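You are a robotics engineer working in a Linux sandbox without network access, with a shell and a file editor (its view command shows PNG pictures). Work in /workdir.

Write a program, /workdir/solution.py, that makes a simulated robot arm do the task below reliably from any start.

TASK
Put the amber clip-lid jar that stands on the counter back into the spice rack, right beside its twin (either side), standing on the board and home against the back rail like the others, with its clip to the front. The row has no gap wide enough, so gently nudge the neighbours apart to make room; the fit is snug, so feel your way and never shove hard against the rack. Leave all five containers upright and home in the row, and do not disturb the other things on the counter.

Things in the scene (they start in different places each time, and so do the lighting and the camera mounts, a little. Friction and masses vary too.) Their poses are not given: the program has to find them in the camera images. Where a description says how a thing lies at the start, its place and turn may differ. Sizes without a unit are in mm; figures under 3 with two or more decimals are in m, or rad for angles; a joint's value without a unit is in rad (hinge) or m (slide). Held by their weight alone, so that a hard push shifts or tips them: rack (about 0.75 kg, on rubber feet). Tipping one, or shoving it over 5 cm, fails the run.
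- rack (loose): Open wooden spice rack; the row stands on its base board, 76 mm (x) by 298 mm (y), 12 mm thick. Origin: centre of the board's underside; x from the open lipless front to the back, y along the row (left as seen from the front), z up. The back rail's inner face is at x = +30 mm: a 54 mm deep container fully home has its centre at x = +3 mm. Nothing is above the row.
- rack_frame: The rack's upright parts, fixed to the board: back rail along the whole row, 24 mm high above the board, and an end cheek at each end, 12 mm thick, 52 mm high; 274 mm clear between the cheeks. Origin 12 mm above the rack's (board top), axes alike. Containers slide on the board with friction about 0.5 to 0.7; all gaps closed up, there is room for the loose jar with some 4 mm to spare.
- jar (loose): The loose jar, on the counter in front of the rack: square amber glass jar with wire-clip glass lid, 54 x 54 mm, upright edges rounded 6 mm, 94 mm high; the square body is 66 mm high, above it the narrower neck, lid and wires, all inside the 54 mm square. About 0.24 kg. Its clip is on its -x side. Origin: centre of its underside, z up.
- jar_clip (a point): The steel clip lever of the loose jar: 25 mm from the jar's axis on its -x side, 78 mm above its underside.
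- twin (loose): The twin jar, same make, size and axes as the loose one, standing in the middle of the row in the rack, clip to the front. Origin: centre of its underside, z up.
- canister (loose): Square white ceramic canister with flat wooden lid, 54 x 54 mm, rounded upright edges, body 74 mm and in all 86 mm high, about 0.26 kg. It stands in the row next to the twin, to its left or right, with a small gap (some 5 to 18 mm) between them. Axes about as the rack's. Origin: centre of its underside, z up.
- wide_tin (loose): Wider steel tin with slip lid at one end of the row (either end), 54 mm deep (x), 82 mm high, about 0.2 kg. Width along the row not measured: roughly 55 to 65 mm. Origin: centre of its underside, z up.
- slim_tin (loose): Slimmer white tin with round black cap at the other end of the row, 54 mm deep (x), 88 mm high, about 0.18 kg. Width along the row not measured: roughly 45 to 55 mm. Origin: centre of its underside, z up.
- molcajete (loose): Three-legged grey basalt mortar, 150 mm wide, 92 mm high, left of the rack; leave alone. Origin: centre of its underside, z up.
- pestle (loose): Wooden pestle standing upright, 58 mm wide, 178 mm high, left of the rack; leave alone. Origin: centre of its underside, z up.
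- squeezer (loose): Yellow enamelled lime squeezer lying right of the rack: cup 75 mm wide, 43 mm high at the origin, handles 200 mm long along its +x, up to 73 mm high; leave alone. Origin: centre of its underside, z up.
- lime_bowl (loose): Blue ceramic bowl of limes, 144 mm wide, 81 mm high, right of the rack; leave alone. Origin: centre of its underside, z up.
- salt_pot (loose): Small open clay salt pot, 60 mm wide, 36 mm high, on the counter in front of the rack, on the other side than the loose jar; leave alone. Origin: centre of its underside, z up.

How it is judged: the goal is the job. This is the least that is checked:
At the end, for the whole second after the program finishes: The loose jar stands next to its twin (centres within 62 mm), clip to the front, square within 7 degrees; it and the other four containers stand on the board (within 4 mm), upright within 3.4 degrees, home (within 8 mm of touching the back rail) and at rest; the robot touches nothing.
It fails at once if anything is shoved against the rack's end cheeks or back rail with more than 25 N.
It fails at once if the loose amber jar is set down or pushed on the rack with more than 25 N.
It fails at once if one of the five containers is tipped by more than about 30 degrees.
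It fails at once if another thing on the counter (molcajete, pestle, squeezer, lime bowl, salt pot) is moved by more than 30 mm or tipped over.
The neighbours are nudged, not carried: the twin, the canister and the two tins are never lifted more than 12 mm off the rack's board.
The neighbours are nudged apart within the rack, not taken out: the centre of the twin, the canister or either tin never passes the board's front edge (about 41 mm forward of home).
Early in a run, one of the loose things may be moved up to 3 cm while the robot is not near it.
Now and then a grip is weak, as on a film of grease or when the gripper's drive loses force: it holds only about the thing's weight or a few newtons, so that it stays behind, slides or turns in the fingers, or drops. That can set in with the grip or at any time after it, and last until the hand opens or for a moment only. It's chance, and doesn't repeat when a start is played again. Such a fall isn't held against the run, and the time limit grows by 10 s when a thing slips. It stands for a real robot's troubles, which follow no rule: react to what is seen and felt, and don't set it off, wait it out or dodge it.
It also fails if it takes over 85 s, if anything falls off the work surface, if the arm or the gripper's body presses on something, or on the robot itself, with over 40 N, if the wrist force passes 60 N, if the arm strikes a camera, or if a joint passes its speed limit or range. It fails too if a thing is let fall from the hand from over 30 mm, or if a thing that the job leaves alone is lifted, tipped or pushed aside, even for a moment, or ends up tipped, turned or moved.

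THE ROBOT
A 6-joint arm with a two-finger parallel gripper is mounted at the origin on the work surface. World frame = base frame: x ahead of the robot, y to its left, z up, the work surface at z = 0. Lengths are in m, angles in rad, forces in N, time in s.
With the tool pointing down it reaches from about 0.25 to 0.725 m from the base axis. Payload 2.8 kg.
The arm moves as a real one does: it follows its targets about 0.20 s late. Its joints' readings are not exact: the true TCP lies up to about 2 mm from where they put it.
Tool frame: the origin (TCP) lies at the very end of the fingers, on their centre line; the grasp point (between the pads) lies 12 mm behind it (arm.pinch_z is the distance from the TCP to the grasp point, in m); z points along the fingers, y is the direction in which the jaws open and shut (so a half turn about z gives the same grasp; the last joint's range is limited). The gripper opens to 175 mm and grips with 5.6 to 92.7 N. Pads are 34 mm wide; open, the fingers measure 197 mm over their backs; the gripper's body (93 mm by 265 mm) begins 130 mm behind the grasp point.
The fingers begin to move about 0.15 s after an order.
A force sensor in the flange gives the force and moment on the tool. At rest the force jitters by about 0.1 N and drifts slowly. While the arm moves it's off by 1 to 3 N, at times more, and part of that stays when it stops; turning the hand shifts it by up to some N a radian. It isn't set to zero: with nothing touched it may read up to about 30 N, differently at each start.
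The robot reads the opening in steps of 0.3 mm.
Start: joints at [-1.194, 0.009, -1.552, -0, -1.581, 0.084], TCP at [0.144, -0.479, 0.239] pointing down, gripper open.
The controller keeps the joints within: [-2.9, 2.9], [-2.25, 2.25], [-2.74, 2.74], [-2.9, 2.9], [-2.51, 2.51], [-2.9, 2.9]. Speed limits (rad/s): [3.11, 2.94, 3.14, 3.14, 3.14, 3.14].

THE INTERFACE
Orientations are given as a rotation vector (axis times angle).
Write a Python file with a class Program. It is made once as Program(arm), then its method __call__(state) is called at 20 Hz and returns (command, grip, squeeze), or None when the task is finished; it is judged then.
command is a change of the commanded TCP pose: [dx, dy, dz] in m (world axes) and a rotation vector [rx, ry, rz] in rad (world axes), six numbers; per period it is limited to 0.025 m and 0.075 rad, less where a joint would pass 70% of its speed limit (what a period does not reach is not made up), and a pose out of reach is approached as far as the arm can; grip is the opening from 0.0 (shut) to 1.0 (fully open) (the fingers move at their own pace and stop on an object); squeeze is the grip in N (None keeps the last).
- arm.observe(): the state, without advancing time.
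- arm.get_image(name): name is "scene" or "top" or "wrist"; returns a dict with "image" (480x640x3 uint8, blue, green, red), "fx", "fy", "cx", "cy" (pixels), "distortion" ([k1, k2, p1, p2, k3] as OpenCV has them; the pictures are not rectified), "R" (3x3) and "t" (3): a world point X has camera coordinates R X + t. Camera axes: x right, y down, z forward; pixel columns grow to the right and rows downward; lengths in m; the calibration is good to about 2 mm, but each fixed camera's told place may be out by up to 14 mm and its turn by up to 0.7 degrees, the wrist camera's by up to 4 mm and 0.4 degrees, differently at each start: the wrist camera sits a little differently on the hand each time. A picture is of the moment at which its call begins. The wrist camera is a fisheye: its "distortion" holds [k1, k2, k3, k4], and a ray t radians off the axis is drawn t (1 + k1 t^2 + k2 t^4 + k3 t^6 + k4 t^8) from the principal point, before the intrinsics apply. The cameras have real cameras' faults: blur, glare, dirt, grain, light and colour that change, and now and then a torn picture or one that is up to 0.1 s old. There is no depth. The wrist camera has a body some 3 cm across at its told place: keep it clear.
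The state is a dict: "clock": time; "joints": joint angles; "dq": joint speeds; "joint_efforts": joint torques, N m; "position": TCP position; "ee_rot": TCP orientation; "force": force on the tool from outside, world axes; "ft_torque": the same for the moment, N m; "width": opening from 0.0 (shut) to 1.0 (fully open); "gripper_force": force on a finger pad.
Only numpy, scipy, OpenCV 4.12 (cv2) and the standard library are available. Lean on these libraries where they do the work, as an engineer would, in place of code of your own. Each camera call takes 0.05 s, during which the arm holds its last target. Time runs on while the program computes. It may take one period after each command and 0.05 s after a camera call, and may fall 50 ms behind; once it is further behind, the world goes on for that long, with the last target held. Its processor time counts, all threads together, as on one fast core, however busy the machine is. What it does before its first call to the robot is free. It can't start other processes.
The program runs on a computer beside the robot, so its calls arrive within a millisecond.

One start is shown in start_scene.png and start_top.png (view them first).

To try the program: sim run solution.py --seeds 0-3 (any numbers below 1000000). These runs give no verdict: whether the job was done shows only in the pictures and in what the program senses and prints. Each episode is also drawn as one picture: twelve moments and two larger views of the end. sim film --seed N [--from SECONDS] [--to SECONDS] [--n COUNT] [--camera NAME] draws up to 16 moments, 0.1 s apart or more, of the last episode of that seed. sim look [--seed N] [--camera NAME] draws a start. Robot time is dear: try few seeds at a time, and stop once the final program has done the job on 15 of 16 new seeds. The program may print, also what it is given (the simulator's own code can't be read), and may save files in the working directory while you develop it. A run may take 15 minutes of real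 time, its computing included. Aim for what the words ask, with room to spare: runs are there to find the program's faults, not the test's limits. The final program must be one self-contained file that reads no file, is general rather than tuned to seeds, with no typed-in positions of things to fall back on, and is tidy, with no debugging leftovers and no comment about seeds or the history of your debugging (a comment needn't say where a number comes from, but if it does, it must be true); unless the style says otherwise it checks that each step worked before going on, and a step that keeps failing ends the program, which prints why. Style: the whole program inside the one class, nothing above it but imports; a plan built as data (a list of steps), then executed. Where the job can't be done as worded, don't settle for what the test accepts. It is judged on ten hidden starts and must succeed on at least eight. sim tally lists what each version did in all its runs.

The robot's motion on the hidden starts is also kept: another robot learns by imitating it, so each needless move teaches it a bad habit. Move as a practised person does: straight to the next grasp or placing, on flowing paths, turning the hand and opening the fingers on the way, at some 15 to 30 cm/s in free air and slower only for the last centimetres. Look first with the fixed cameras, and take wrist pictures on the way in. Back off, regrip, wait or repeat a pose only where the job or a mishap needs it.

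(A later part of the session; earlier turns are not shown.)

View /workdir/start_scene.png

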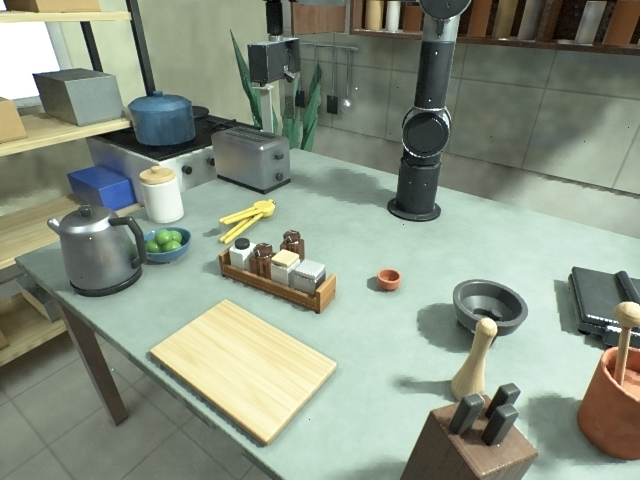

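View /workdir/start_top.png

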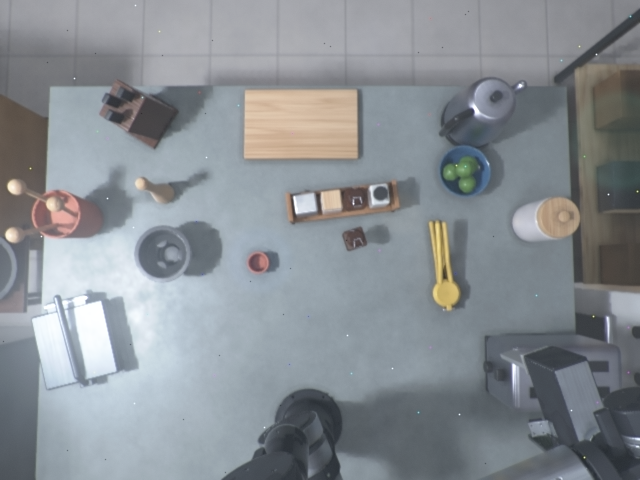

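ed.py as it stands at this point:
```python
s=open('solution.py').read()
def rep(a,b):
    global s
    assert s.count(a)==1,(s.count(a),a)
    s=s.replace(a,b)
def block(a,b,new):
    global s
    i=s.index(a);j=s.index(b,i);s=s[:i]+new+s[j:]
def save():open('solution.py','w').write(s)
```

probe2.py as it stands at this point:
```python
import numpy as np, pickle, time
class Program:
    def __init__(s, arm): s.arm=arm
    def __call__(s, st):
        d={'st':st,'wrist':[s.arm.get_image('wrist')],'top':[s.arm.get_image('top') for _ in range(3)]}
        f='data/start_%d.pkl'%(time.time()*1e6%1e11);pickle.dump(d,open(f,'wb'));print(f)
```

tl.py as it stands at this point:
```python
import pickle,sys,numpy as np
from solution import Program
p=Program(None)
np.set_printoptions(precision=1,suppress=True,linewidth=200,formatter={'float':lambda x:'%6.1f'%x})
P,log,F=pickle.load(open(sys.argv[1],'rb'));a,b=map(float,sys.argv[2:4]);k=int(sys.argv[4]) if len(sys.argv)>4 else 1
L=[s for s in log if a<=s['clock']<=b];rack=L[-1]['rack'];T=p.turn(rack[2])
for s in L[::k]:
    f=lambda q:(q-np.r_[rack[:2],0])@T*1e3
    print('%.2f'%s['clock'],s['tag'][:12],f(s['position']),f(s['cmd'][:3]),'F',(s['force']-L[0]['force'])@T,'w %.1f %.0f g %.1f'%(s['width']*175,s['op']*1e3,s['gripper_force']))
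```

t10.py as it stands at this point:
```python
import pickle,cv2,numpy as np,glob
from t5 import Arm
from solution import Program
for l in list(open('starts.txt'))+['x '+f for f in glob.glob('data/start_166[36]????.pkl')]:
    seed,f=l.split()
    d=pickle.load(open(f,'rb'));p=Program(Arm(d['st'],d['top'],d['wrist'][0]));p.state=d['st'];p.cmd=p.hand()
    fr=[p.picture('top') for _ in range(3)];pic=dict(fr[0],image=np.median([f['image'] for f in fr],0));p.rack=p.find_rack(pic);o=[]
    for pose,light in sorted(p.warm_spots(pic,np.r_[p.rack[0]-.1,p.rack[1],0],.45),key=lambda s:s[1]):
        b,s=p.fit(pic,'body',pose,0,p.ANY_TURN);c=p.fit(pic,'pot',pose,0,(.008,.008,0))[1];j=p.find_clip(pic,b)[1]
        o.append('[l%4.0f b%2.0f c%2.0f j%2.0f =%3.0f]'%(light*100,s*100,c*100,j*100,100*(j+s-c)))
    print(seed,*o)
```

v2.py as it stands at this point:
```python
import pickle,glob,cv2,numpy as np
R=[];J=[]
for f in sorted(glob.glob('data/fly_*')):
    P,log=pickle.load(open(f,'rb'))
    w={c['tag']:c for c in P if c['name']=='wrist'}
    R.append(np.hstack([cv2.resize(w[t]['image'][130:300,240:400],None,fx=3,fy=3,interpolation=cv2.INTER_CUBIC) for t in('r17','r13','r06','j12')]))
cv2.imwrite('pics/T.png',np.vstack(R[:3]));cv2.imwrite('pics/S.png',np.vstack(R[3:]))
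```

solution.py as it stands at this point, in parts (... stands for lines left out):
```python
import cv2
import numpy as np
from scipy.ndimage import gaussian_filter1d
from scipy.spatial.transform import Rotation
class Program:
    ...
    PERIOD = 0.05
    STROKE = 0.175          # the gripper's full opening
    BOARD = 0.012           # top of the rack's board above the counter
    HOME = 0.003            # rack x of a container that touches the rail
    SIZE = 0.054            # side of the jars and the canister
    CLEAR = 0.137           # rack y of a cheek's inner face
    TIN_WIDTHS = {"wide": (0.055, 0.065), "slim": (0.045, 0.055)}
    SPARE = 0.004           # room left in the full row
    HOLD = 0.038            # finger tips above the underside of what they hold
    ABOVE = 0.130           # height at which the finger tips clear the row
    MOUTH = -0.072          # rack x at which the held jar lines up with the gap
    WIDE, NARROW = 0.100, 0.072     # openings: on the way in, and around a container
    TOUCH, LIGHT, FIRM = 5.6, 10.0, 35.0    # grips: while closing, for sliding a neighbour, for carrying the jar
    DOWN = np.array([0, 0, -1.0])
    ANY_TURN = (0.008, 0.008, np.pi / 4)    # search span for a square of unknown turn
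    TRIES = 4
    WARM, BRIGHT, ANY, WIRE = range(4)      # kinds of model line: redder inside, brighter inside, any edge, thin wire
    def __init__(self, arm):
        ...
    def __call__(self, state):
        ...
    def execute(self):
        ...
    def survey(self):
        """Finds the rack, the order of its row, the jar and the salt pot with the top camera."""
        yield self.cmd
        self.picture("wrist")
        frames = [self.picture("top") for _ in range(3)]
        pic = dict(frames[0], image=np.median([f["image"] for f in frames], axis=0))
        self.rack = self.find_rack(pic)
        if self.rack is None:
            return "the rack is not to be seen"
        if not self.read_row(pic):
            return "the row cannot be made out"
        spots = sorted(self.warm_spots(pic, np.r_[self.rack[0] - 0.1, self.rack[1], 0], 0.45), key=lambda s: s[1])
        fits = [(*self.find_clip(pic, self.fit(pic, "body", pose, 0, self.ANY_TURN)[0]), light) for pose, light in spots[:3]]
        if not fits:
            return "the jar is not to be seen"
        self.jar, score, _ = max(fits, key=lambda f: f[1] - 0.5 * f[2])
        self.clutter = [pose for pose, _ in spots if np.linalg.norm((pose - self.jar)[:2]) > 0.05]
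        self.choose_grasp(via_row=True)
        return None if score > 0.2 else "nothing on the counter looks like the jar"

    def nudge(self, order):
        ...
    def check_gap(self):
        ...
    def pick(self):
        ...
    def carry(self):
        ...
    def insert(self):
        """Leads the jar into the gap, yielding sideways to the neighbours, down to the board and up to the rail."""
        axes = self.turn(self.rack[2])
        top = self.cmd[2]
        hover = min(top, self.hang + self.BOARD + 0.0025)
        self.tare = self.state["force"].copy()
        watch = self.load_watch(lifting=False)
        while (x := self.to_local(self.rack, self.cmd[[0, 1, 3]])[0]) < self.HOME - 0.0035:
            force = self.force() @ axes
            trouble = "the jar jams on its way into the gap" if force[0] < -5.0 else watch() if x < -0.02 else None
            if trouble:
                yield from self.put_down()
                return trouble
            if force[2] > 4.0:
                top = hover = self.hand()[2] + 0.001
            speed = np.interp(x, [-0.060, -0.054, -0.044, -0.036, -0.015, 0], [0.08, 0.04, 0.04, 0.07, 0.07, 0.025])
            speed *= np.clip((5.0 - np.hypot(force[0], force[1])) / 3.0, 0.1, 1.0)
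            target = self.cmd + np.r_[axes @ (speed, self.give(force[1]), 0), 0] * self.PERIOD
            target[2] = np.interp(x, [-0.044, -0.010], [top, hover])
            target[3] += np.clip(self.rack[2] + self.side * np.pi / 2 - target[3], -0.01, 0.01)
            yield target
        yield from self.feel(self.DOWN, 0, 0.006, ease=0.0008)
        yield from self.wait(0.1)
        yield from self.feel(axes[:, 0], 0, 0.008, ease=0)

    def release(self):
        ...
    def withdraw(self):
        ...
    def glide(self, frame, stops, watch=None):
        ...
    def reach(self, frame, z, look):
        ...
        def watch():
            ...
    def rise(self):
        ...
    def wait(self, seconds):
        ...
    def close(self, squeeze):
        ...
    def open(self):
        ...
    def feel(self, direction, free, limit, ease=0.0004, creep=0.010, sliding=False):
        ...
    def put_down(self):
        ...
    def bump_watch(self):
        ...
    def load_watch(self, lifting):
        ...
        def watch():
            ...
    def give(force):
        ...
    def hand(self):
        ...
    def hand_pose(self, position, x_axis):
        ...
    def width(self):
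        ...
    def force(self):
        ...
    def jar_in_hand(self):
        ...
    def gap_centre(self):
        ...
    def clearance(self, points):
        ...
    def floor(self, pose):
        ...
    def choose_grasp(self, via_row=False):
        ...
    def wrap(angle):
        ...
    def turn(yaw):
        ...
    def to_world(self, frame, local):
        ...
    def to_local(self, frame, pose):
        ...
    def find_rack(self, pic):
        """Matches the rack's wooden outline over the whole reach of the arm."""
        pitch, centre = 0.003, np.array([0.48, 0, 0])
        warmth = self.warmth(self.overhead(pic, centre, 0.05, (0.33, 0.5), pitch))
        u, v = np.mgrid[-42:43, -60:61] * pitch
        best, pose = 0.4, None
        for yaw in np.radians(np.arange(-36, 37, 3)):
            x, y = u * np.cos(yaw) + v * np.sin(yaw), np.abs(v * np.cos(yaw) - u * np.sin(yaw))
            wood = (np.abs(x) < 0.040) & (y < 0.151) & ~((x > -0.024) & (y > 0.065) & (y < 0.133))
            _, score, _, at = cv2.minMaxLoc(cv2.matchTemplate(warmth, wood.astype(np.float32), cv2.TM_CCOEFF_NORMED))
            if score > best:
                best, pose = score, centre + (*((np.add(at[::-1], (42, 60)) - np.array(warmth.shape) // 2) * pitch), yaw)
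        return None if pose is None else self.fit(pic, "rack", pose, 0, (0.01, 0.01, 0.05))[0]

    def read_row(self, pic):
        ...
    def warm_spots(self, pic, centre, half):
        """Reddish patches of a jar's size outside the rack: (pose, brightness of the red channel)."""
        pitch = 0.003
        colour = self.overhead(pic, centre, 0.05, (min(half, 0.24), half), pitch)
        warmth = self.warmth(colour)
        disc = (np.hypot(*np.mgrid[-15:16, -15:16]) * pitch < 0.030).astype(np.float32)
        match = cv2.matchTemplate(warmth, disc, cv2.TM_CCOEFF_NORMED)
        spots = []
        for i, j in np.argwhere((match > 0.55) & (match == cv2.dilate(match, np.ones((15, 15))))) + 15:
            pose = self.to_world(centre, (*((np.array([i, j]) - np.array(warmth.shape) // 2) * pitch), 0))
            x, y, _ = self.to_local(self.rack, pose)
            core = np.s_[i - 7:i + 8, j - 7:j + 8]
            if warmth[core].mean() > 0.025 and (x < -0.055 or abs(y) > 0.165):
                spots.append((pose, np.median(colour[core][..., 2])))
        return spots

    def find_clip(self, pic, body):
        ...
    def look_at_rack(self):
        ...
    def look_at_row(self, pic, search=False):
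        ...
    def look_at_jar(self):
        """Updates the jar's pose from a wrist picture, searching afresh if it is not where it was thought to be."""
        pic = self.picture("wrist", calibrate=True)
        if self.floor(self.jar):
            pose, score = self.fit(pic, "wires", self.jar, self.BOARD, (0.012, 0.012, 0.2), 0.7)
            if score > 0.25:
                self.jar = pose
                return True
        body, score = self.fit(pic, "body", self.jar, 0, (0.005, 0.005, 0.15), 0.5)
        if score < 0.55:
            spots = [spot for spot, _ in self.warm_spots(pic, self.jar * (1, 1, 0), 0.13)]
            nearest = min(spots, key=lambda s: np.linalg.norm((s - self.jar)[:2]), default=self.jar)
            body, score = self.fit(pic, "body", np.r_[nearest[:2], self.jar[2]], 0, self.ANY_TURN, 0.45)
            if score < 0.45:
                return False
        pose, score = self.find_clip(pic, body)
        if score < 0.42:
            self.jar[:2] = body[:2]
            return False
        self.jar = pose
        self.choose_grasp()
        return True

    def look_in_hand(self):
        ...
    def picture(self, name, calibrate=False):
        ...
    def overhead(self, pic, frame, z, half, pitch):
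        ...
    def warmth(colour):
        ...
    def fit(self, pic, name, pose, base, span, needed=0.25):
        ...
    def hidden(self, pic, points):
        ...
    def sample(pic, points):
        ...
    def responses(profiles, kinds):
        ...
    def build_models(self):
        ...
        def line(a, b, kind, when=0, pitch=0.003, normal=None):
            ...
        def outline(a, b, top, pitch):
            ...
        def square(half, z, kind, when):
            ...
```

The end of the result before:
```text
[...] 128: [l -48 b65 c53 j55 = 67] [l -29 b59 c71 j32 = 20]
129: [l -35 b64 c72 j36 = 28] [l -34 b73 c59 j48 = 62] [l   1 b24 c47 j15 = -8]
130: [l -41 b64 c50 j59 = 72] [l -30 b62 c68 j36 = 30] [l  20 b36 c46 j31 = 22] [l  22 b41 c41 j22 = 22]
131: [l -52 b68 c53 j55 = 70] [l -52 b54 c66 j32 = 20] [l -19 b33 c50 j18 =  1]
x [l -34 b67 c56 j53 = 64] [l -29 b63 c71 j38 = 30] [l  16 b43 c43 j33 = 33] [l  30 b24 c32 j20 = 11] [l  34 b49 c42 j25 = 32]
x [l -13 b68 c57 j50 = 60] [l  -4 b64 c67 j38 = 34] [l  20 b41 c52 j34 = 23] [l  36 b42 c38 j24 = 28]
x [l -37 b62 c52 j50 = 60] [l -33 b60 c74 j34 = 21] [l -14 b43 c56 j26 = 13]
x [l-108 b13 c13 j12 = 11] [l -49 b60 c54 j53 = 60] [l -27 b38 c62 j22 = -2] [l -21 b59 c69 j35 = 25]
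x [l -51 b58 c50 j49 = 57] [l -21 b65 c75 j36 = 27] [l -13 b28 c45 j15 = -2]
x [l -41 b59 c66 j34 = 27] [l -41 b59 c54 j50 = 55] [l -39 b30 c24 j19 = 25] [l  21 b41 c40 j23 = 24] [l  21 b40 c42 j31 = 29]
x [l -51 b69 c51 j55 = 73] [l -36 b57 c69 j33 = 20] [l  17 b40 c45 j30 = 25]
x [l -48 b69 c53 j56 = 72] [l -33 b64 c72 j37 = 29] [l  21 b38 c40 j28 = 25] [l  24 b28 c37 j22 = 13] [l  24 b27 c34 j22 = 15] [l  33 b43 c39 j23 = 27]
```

```bash
cd /workdir; python3 - <<'E'
from ed import *
block("        spots = sorted(self.warm_spots","    def nudge",'''        scene = self.picture("scene")
        shift = (self.fit(scene, "rack", self.rack, 0, (0.04, 0.04, 0.03))[0] - self.rack) * (1, 1, 0)
        spots = self.warm_spots(pic, np.r_[self.rack[0] - 0.1, self.rack[1], 0], 0.5)
        amber = [self.amber_share(scene, spot + shift) for spot in spots]
        rated = []
        for index in np.argsort(amber)[::-1][:4]:
            body, square = self.fit(pic, "body", spots[index], 0, self.ANY_TURN)
            pose, score = self.find_clip(pic, body)
            round_ = self.fit(pic, "pot", spots[index], 0, (0.008, 0.008, 0))[1]
            rated.append((score + square - round_ + 0.4 * amber[index], pose))
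        rating, self.jar = max(rated, key=lambda r: r[0], default=(0, None))
        if rating < 0.38:
            return "nothing on the counter looks like the jar"
        self.clutter = [spot for spot in spots if np.linalg.norm((spot - self.jar)[:2]) > 0.05]
        self.choose_grasp(via_row=True)

''')
rep("with the top camera.\"\"\"","with the fixed cameras.\"\"\"")
rep('"""Reddish patches of a jar\'s size outside the rack: (pose, brightness of the red channel)."""','"""The places of reddish patches of a jar\'s size outside the rack."""')
rep("""        colour = self.overhead(pic, centre, 0.05, (min(half, 0.24), half), pitch)
        warmth = self.warmth(colour)
""","""        warmth = self.warmth(self.overhead(pic, centre, 0.05, (min(half, 0.24), half), pitch))
""")
rep("""            core = np.s_[i - 7:i + 8, j - 7:j + 8]
            if warmth[core].mean() > 0.025 and (x < -0.055 or abs(y) > 0.165):
                spots.append((pose, np.median(colour[core][..., 2])))
        return spots
""",'''            if warmth[i - 7:i + 8, j - 7:j + 8].mean() > 0.025 and (x < -0.055 or abs(y) > 0.165):
                spots.append(pose)
        return spots

    def amber_share(self, pic, pose):
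        """From 0 to 1, how surely a slanting view shows something dark and reddish at lid height over a place."""
        colour = self.overhead(pic, pose, 0.075, (0.15, 0.15), 0.005)[27:34, 27:34]
        return np.clip(np.median(np.minimum(self.warmth(colour) / 0.12, -colour.mean(2) / 0.25)), 0, 1)
''')
rep("spots = [spot for spot, _ in self.warm_spots(pic, self.jar * (1, 1, 0), 0.13)]","spots = self.warm_spots(pic, self.jar * (1, 1, 0), 0.13)")
save()
E
sed -i "s/'top':\[/'scene':[s.arm.get_image('scene')],'top':[/" probe2.py
sim run probe2.py --seeds 111,123,125,105,112,130,132-141 | grep -E 'seed|data' | paste - - | awk '{print $2,$NF}' > starts2.txt
cat > t10.py <<'E'
import pickle,cv2,numpy as np,glob,time
from solution import Program
np.set_printoptions(precision=0,suppress=True,linewidth=200);U=np.array([1e3,1e3,57.3])
class Arm:
    def __init__(s,d):s.d=d;s.i=0
    def get_image(s,n):s.i+=1;return s.d[n][s.i%len(s.d[n])]
for l in list(open('starts2.txt'))+['x '+f for f in glob.glob('data/start_166[36]????.pkl')]:
    seed,f=l.split()
    d=pickle.load(open(f,'rb'));p=Program(Arm(d));p.state=d['st'];p.cmd=p.hand();t=time.time()
    g=p.survey();next(g)
    try:next(g)
    except StopIteration as e:r=e.value;L=None
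    t=time.time()-t;sc=p.picture('scene');q,s=p.fit(sc,'rack',p.rack,0,(.04,.04,.03));sh=(q-p.rack)*[1,1,0]
    print(seed,r,p.to_local(p.rack,p.jar)*U,'shift',(q-p.rack)*U,'%.2f'%s,'amber %.2f'%p.amber_share(sc,p.jar*[1,1,0]+sh),[round(float(p.amber_share(sc,c+sh)),2) for c in p.clutter],'%.2fs'%t)
E
python3 t10.py
```

```text
111: None [-125.  -77.   62.] shift [-7. 17.  1.] 0.44 amber 1.00 [0.0, 0.0, 0.0, 0.0] 0.77s
123: None [-133.  -41.  -26.] shift [-20. -13.  -2.] 0.21 amber 0.80 [0.0, 0.0, 0.0] 0.79s
125: None [-73. 199.  39.] shift [-1. -4.  0.] 0.40 amber 1.00 [0.0, 0.0, 0.0] 0.77s
105: None [-107.  199.  -90.] shift [-36. -30.   1.] 0.31 amber 1.00 [0.0, 0.0, 0.0] 0.71s
112: None [  44. -253.   86.] shift [  5. -21.  -0.] 0.39 amber 1.00 [0.0] 0.55s
130: None [-86. 333. 199.] shift [-17. -11.   1.] 0.23 amber 1.00 [0.0, 0.0, 0.0] 0.67s
132: None [-147.   83.  171.] shift [-11.   5.   0.] 0.28 amber 1.00 [0.0, 0.0] 0.57s
133: None [-180. -176.  113.] shift [6. 1. 2.] 0.41 amber 1.00 [0.16] 0.39s
134: None [-142.  123. -105.] shift [-7. 17. -0.] 0.38 amber 1.00 [0.0, 0.0, 0.0] 0.55s
135: None [-41. 222. -16.] shift [13. 18.  0.] 0.40 amber 1.00 [0.0, 0.0, 0.0, 0.01] 0.59s
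136: None [-197.  234.  180.] shift [ -8. -16.   0.] 0.37 amber 1.00 [0.0, 0.0, 0.0, 0.0, 0.94] 0.68s
137: None [-297. -210.  154.] shift [  1. -13.  -0.] 0.31 amber 1.00 [0.0, 0.0, 0.0, 0.18] 0.53s
138: None [-211. -152.  141.] shift [-13.   5.   0.] 0.46 amber 1.00 [0.0, 0.54] 0.55s
139: None [-106.  254.  110.] shift [-14.   7.  -1.] 0.32 amber 1.00 [0.0, 0.0, 0.0, 0.0] 0.71s
140: None [-117. -168.  171.] shift [21. -5. -0.] 0.39 amber 1.00 [0.0, 0.0] 0.59s
141: None [-153. -197.  146.] shift [24. 13.  1.] 0.33 amber 1.00 [0.0, 0.0, 0.0, 0.0, 0.68] 0.51s
x None [-83. 281.  92.] shift [-16. -22.   0.] 0.30 amber 0.35 [0.0, 0.0, 0.0, 0.0] 0.61s
x None [-181.  208.   56.] shift [12.  2.  0.] 0.29 amber 1.00 [0.0, 0.0, 0.0, 0.01] 0.68s
x None [-139. -160.   20.] shift [ 25. -16.   2.] 0.43 amber 1.00 [0.0, 0.0] 0.64s
x None [ -87. -220.   23.] shift [-13.  10.  -3.] 0.27 amber 1.00 [0.0, 0.0, 0.46] 0.72s
x None [ -87. -302.   95.] shift [-1. -8.  1.] 0.42 amber 1.00 [0.0, 0.0] 0.53s
x None [-55. 208.   4.] shift [ -3. -11.   1.] 0.35 amber 1.00 [0.0, 0.0, 0.0, 0.0] 0.66s
x None [-189.  182. -105.] shift [ 1. 13.  0.] 0.42 amber 1.00 [0.0, 0.0] 0.51s
x None [-151.  -89.   71.] shift [-26.  -7.   0.] 0.39 amber 1.00 [0.0, 0.0, 0.0, 0.09, 0.0, 1.0] 0.63s
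```

```bash
cd /workdir; python3 - <<'E'
from ed import *
rep("self.warm_spots(pic, np.r_[self.rack[0] - 0.1, self.rack[1], 0], 0.5)","self.warm_spots(pic, self.REACH, (0.28, 0.46))")
rep("self.jar * (1, 1, 0), 0.13)","self.jar * (1, 1, 0), (0.13, 0.13))")
rep("(min(half, 0.24), half)","half")
rep("pitch, centre = 0.003, np.array([0.48, 0, 0])\n        warmth = self.warmth(self.overhead(pic, centre,","pitch = 0.003\n        warmth = self.warmth(self.overhead(pic, self.REACH,")
rep("best, pose = score, centre + (","best, pose = score, self.REACH + (")
rep("    DOWN =","    REACH = np.array([0.48, 0, 0])  # middle of the arm's reach, about which the top picture is searched\n    DOWN =")
rep("[-0.044, -0.010], [top, hover]","[-0.036, -0.007], [top, hover]")
save()
E
mv data/run_* old/; python3 mkdev.py; sim run dev.py --seeds 112,123,103,137,107,130 | grep -v drawn | sed 's/| rack.*row/row/'
```

```text
seed 112: ran (21.16 s, 0.06 s of it while the program computed)
  peaks (forces smoothed over 0.04 s; joint_speed as a share of its limit): {'wrist_N': 11.25, 'joint_speed': 0.55}
  printed:
      0.05 survey -> None row {'c': 35.3, 't': -30.2} jar [  44.7 -253.3   85.6] held None
         feel [-0.2 -1.  -0. ] free 22.8 limit 37.8 True 30.6 at [  2.4 -61.7] z-hang 13.8
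      6.56 nudge first neighbour -> None row {'c': 35.3, 't': -61.5} jar [  50.1 -252.3   86.8] held None
         feel [0.2 1.  0. ] free 9.8 limit 19.8 True 15.0 at [ 2.  50.4] z-hang 12.4
      9.56 nudge second neighbour -> None row {'c': 49.9, 't': -64.0} jar [  50.1 -252.3   86.8] held None
      9.56 check gap -> None row {'c': 49.9, 't': -64.0} jar [  50.1 -252.3   86.8] held None
      12.71 pick jar -> None row {'c': 49.9, 't': -64.0} jar [  50.7 -234.6   85.7] held [-1.6  0. ]
      15.46 carry jar -> None row {'c': 49.9, 't': -64.0} jar [  50.7 -234.6   85.7] held [-1.6  0. ]
         feel [ 0.  0. -1.] free 0.0 limit 6.0 True 2.1 at [ 1.3 -8.2] z-hang 12.4
         feel [ 1.  -0.2  0. ] free 0.0 limit 8.0 True 1.9 at [ 2.4 -8.3] z-hang 14.0
      18.41 insert jar -> None row {'c': 49.9, 't': -64.0} jar [  50.7 -234.6   85.7] held [-1.6  0. ]
      18.66 release jar -> None row {'c': 49.9, 't': -62.6} jar [ 2.3 -6.7  0.7] held [-1.6  0. ]
    The jar is home beside its twin.
    data/run_220376385.pkl mount [0.0, 2.9, 1.5] -1 {1: ('canister', 'wide'), -1: ('twin', 'slim')}
seed 123: ran (22.16 s, 0.06 s of it while the program computed)
  peaks (forces smoothed over 0.04 s; joint_speed as a share of its limit): {'wrist_N': 8.4, 'joint_speed': 0.31}
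  printed:
      0.05 survey -> None row {'c': -29.5, 't': 36.0} jar [-132.6  -41.4  -25.6] held None
         feel [-0.1 -1.  -0. ] free 24.5 limit 39.5 False 39.5 at [  2.5 -69.3] z-hang 14.0
      7.96 nudge first neighbour -> the canister stayed behind row {'c': -48.3, 't': 36.0} jar [-131.3  -45.4  -23.9] held None
    8.0 s, nudge first neighbour: the canister stayed behind
         feel [-0.1 -1.  -0. ] free -8.0 limit 7.0 True -0.4 at [  2.8 -61.8] z-hang 13.2
      10.11 nudge first neighbour -> None row {'c': -61.6, 't': 36.0} jar [-131.   -46.3  -23.5] held None
         feel [0.1 1.  0. ] free 14.6 limit 24.6 True 18.3 at [ 1.5 54.5] z-hang 12.9
      12.96 nudge second neighbour -> None row {'c': -61.9, 't': 50.4} jar [-131.   -46.3  -23.5] held None
      12.96 check gap -> None row {'c': -61.9, 't': 50.4} jar [-131.   -46.3  -23.5] held None
      15.51 pick jar -> None row {'c': -61.9, 't': 50.4} jar [-113.9  -46.   -28.9] held [0. 0.]
      16.66 carry jar -> None row {'c': -61.9, 't': 50.4} jar [-113.9  -46.   -28.9] held [0. 0.]
         feel [ 0.  0. -1.] free 0.0 limit 6.0 True 2.1 at [-1.4 -5.8] z-hang 12.4
         feel [ 1.  -0.1  0. ] free 0.0 limit 8.0 True 3.4 at [ 3.1 -5.9] z-hang 13.3
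      19.36 insert jar -> None row {'c': -61.9, 't': 50.4} jar [-113.9  -46.   -28.9] held [0. 0.]
      19.61 release jar -> None row {'c': -61.5, 't': 50.4} jar [ 3.1 -5.9  0. ] held [0. 0.]
    The jar is home beside its twin.
    data/run_220426176.pkl mount [0.7, -0.2, -1.5] -1 {1: ('twin', 'wide'), -1: ('canister', 'slim')}
seed 103: ran (20.9 s)
  peaks (forces smoothed over 0.04 s; joint_speed as a share of its limit): {'wrist_N': 7.94, 'joint_speed': 0.58}
  printed:
      0.05 survey -> None row {'c': 34.7, 't': -30.8} jar [-146.5  350.9 -131.1] held None
         feel [-0.1  1.   0. ] free 4.9 limit 19.9 True 15.0 at [ 1.8 52.8] z-hang 13.9
      6.10 nudge first neighbour -> None row {'c': 53.4, 't': -34.9} jar [-154.5  347.5 -129.8] held None
         feel [ 0.1 -1.  -0. ] free 25.7 limit 35.7 True 28.1 at [  2.4 -63. ] z-hang 12.4
      8.95 nudge second neighbour -> None row {'c': 49.8, 't': -61.6} jar [-154.5  347.5 -129.8] held None
      8.95 check gap -> None row {'c': 49.8, 't': -61.6} jar [-154.5  347.5 -129.8] held None
      12.60 pick jar -> None row {'c': 49.8, 't': -61.6} jar [-167.3  341.  -130.9] held [-0.8  0. ]
      15.45 carry jar -> None row {'c': 49.8, 't': -61.6} jar [-167.3  341.  -130.9] held [-0.8  0. ]
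         feel [ 0.  0. -1.] free 0.0 limit 6.0 True 1.9 at [-1.6 -5.2] z-hang 12.5
         feel [1.  0.1 0. ] free 0.0 limit 8.0 True 4.0 at [ 3.7 -5.3] z-hang 13.5
      18.10 insert jar -> None row {'c': 49.8, 't': -61.6} jar [-167.3  341.  -130.9] held [-0.8  0. ]
      18.35 release jar -> None row {'c': 50.4, 't': -61.6} jar [ 3.7 -6.1  0. ] held [-0.8  0. ]
    The jar is home beside its twin.
    data/run_220371981.pkl mount [2.2, 1.9, 0.0] 1 {1: ('canister', 'wide'), -1: ('twin', 'slim')}
seed 137: ran (21.95 s)
  peaks (forces smoothed over 0.04 s; joint_speed as a share of its limit): {'wrist_N': 5.51, 'joint_speed': 0.34}
  printed:
      0.05 survey -> None row {'c': -30.7, 't': 34.8} jar [-297.2 -210.2  153.3] held None
         feel [ 0. -1. -0.] free 21.6 limit 36.6 True 28.9 at [  1.9 -60.5] z-hang 13.4
      6.30 nudge first neighbour -> None row {'c': -59.9, 't': 34.8} jar [-292.5 -216.7  154.5] held None
         feel [-0.  1.  0.] free 11.9 limit 21.9 True 15.9 at [ 2.1 50.7] z-hang 12.3
      9.15 nudge second neighbour -> None row {'c': -61.3, 't': 52.2} jar [-292.5 -216.7  154.5] held None
      9.15 check gap -> None row {'c': -61.3, 't': 52.2} jar [-292.5 -216.7  154.5] held None
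      12.60 pick jar -> None row {'c': -61.3, 't': 52.2} jar [-277.1 -232.3 -205.4] held [-1.  0.]
      16.60 carry jar -> None row {'c': -61.3, 't': 52.2} jar [-277.1 -232.3 -205.4] held [-1.  0.]
         feel [ 0.  0. -1.] free 0.0 limit 6.0 True 2.0 at [-1.4 -3.5] z-hang 12.5
         feel [1. 0. 0.] free 0.0 limit 8.0 True 3.0 at [ 2.7 -3.3] z-hang 13.5
      19.15 insert jar -> None row {'c': -61.3, 't': 52.2} jar [-277.1 -232.3 -205.4] held [-1.  0.]
      19.40 release jar -> None row {'c': -61.3, 't': 51.3} jar [ 2.7 -4.3  0. ] held [-1.  0.]
    The jar is home beside its twin.
    data/run_220390520.pkl mount [-3.5, 1.6, 3.0] 1 {1: ('twin', 'wide'), -1: ('canister', 'slim')}
seed 107: ran (20.9 s)
  peaks (forces smoothed over 0.04 s; joint_speed as a share of its limit): {'wrist_N': 8.14, 'joint_speed': 0.38}
  printed:
      0.05 survey -> None row {'c': -31.3, 't': 34.2} jar [-166.8  -22.9  181.2] held None
         feel [ 0.1 -1.  -0. ] free 23.4 limit 38.4 True 32.5 at [  1.6 -63.8] z-hang 14.2
      6.35 nudge first neighbour -> None row {'c': -61.7, 't': 34.2} jar [-166.8  -22.9  181.2] held None
         feel [-0.1  1.   0. ] free 15.2 limit 25.2 True 19.5 at [ 2.1 54. ] z-hang 12.2
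      9.35 nudge second neighbour -> None row {'c': -62.4, 't': 51.0} jar [-166.8  -22.9  181.2] held None
      9.35 check gap -> None row {'c': -62.4, 't': 51.0} jar [-166.8  -22.9  181.2] held None
      12.05 pick jar -> None row {'c': -62.4, 't': 51.0} jar [-182.5  -45.1 -178.8] held [-0.3  0. ]
      15.60 carry jar -> None row {'c': -62.4, 't': 51.0} jar [-182.5  -45.1 -178.8] held [-0.3  0. ]
         feel [ 0.  0. -1.] free 0.0 limit 6.0 True 1.9 at [-1.6 -5.3] z-hang 12.5
         feel [1.  0.1 0. ] free 0.0 limit 8.0 True 2.7 at [ 2.4 -5.3] z-hang 13.3
      18.10 insert jar -> None row {'c': -62.4, 't': 51.0} jar [-182.5  -45.1 -178.8] held [-0.3  0. ]
      18.35 release jar -> None row {'c': -62.4, 't': 50.3} jar [ 2.4 -5.6 -0. ] held [-0.3  0. ]
    The jar is home beside its twin.
    data/run_220589803.pkl mount [-0.0, 1.2, 3.0] 1 {1: ('twin', 'wide'), -1: ('canister', 'slim')}
seed 130: ran (24.8 s, 0.05 s of it while the program computed)
  peaks (forces smoothed over 0.04 s; joint_speed as a share of its limit): {'wrist_N': 10.59, 'joint_speed': 0.51}
  printed:
      0.05 survey -> None row {'c': 31.3, 't': -34.2} jar [-86.3 333.7 196.9] held None
         feel [-0. -1. -0.] free 18.5 limit 33.5 False 34.0 at [  2.  -69.4] z-hang 13.9
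      7.35 nudge first neighbour -> the twin stayed behind row {'c': 31.3, 't': -51.5} jar [-89.1 332.9 197.4] held None
    7.3 s, nudge first neighbour: the twin stayed behind
         feel [-0. -1. -0.] free -1.9 limit 13.1 True 6.5 at [  2.2 -61.8] z-hang 13.7
      10.10 nudge first neighbour -> None row {'c': 31.3, 't': -62.1} jar [-89.1 332.9 197.4] held None
         feel [0. 1. 0.] free 14.3 limit 24.3 True 18.5 at [ 2.2 50. ] z-hang 12.2
      12.95 nudge second neighbour -> None row {'c': 50.1, 't': -62.4} jar [-89.1 332.9 197.4] held None
      12.95 check gap -> None row {'c': 50.1, 't': -62.4} jar [-89.1 332.9 197.4] held None
      16.05 pick jar -> None row {'c': 50.1, 't': -62.4} jar [ -76.2  306.6 -160.5] held [-0.3  0. ]
      19.40 carry jar -> None row {'c': 50.1, 't': -62.4} jar [ -76.2  306.6 -160.5] held [-0.3  0. ]
         feel [ 0.  0. -1.] free 0.0 limit 6.0 True 2.0 at [ 0.4 -6.1] z-hang 12.3
         feel [ 1. -0.  0.] free 0.0 limit 8.0 True 3.1 at [ 2.8 -5.8] z-hang 14.1
      22.05 insert jar -> None row {'c': 50.1, 't': -62.4} jar [ -76.2  306.6 -160.5] held [-0.3  0. ]
      22.30 release jar -> None row {'c': 51.1, 't': -62.4} jar [ 2.8 -6.1  0. ] held [-0.3  0. ]
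    The jar is home beside its twin.
    data/run_220715645.pkl mount [2.2, 4.2, 1.5] 1 {1: ('canister', 'wide'), -1: ('twin', 'slim')}
6 run
```

```bash
cd /workdir; python3 tl.py data/run_220426176.pkl 4.0 7.1 4; python3 tl.py data/run_220715645.pkl 3.6 6.6 4; cat > sp.py <<'E'
import pickle,sys,numpy as np,cv2
A=[]
for f in sys.argv[1:]:
    P,log,F=pickle.load(open(f,'rb'));t=np.array([s['clock'] for s in log]);X=np.array([s['position'] for s in log])
    v=np.linalg.norm(np.diff(X,axis=0),axis=1)/np.diff(t);im=np.full((300,1900,3),255,'u1');k=1900/26
    def pl(tt,y,c):cv2.polylines(im,[np.c_[tt*k,280-y].astype('i4')],False,c,1,cv2.LINE_AA)
    for g in(0,.1,.2,.3):pl(np.array([0,26]),np.full(2,g*800),(210,210,210))
    pl(t[1:],v*800,(0,0,0));pl(t,X[:,2]*800,(255,0,0));pl(t,np.array([abs(s['dq'][5]) for s in log])*80,(0,160,0))
    Fo=np.array([s['force'] for s in log]);pl(t,np.linalg.norm(Fo-Fo[0],axis=1)*8,(0,0,255));pl(t,np.array([s['width'] for s in log])*175,(200,0,200))
    for i in range(26):cv2.putText(im,str(i),(int(i*k),296),0,.4,(0,0,0))
    A.append(im)
cv2.imwrite('pics/T.png',np.vstack(A))
E
python3 sp.py data/run_220376385.pkl data/run_220371981.pkl data/run_220390520.pkl data/run_220589803.pkl; ls -t pics | head -8
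```

View /workdir/pics/T.png

```text
4.01 nudge first  [   2.7  -29.3   52.2] [   2.5  -29.2   50.0] F [   0.0    0.0    0.0] w 71.9 0 g 0.0
4.21 nudge first  [   2.9  -29.2   51.3] [   2.4  -30.2   51.7] F [  -0.1    0.6    1.2] w 54.1 0 g 5.6
4.46 nudge first  [   3.0  -29.3   51.3] [   2.4  -42.2   51.7] F [   0.1    1.3    0.5] w 54.1 0 g 10.0
4.66 nudge first  [   2.3  -37.8   51.3] [   2.4  -50.1   51.7] F [   0.6    1.2   -0.0] w 54.1 0 g 10.0
4.86 nudge first  [   2.0  -48.1   51.7] [   2.4  -52.7   51.7] F [   0.3    0.7   -0.3] w 54.1 0 g 10.0
5.06 nudge first  [   2.3  -51.9   51.9] [   2.4  -54.7   51.7] F [   0.2    1.1   -0.8] w 54.1 0 g 10.0
5.26 nudge first  [   2.4  -54.1   52.0] [   2.4  -56.7   51.7] F [  -0.3    1.1   -0.4] w 54.1 0 g 10.0
5.46 nudge first  [   2.4  -56.2   52.0] [   2.4  -58.7   51.7] F [   0.2    1.3   -0.5] w 54.1 0 g 10.0
5.66 nudge first  [   2.4  -58.3   52.0] [   2.4  -60.7   51.7] F [   0.1    1.4   -0.6] w 54.1 0 g 10.0
5.86 nudge first  [   2.4  -60.3   52.0] [   2.4  -62.7   51.7] F [  -0.1    1.6   -0.3] w 54.1 0 g 10.0
6.06 nudge first  [   2.4  -62.3   52.0] [   2.4  -64.7   51.7] F [  -0.3    1.3   -0.5] w 54.1 0 g 10.0
6.26 nudge first  [   2.4  -64.2   52.1] [   2.4  -66.7   51.7] F [   0.3    1.4    0.1] w 54.1 0 g 10.0
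6.46 nudge first  [   2.4  -66.3   52.1] [   2.4  -68.7   51.7] F [   0.1    1.5    0.3] w 54.1 0 g 10.0
6.66 nudge first  [   2.5  -68.3   52.1] [   2.4  -70.7   51.7] F [   0.6    1.2    0.1] w 54.1 0 g 10.0
6.86 nudge first  [   2.5  -69.7   52.0] [   2.4  -68.4   51.7] F [   0.3    1.1    0.2] w 54.1 72 g 10.0
3.60 nudge first  [   2.8  -35.0   51.2] [   2.4  -34.9   51.7] F [   0.0    0.0    0.0] w 56.3 0 g 0.7
3.85 nudge first  [   2.7  -35.0   51.2] [   2.1  -44.0   51.7] F [  -1.0    0.6    0.2] w 54.1 0 g 7.8
4.05 nudge first  [   2.6  -40.2   51.2] [   2.0  -50.4   51.7] F [   2.7    1.1   -0.2] w 54.1 0 g 7.7
4.25 nudge first  [   2.2  -48.6   51.6] [   2.0  -52.7   51.7] F [   2.7    0.8   -0.4] w 54.1 0 g 7.7
4.45 nudge first  [   2.1  -52.1   51.9] [   2.0  -54.7   51.7] F [   2.9    1.6   -0.3] w 54.1 0 g 7.7
4.65 nudge first  [   2.1  -54.3   52.0] [   2.0  -56.7   51.7] F [   2.6    1.5   -0.3] w 54.1 0 g 7.7
4.85 nudge first  [   2.1  -56.3   52.0] [   2.0  -58.7   51.7] F [   2.9    1.4    0.1] w 54.1 0 g 7.7
5.05 nudge first  [   2.0  -58.4   52.0] [   2.0  -60.7   51.7] F [   2.5    1.5    0.5] w 54.1 0 g 7.7
5.25 nudge first  [   2.0  -60.4   52.0] [   2.0  -62.7   51.7] F [   2.8    1.5    0.0] w 54.1 0 g 7.7
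5.45 nudge first  [   2.0  -62.4   51.9] [   2.0  -64.7   51.7] F [   3.2    1.6    0.3] w 54.1 0 g 7.7
5.65 nudge first  [   1.9  -64.3   51.9] [   2.0  -66.7   51.7] F [   2.7    1.9    0.1] w 54.1 0 g 7.7
5.85 nudge first  [   2.0  -66.4   51.9] [   2.0  -68.7   51.7] F [   2.2    1.5   -0.1] w 54.1 0 g 7.7
6.05 nudge first  [   2.0  -68.4   51.9] [   2.0  -70.7   51.7] F [   2.6    1.6   -0.2] w 54.1 0 g 10.0
6.25 nudge first  [   2.0  -69.7   51.9] [   2.0  -68.5   51.7] F [   2.5    1.3    0.2] w 54.1 72 g 10.0
6.55 nudge first  [   2.0  -69.8   51.9] [   2.0  -68.5   55.7] F [   2.8    1.0   -0.1] w 71.9 72 g 0.0
T.png
film_84_137.png
film_84_130.png
film_84_123.png
film_84_112.png
film_84_107.png
film_84_103.png
film_30_9.png
```

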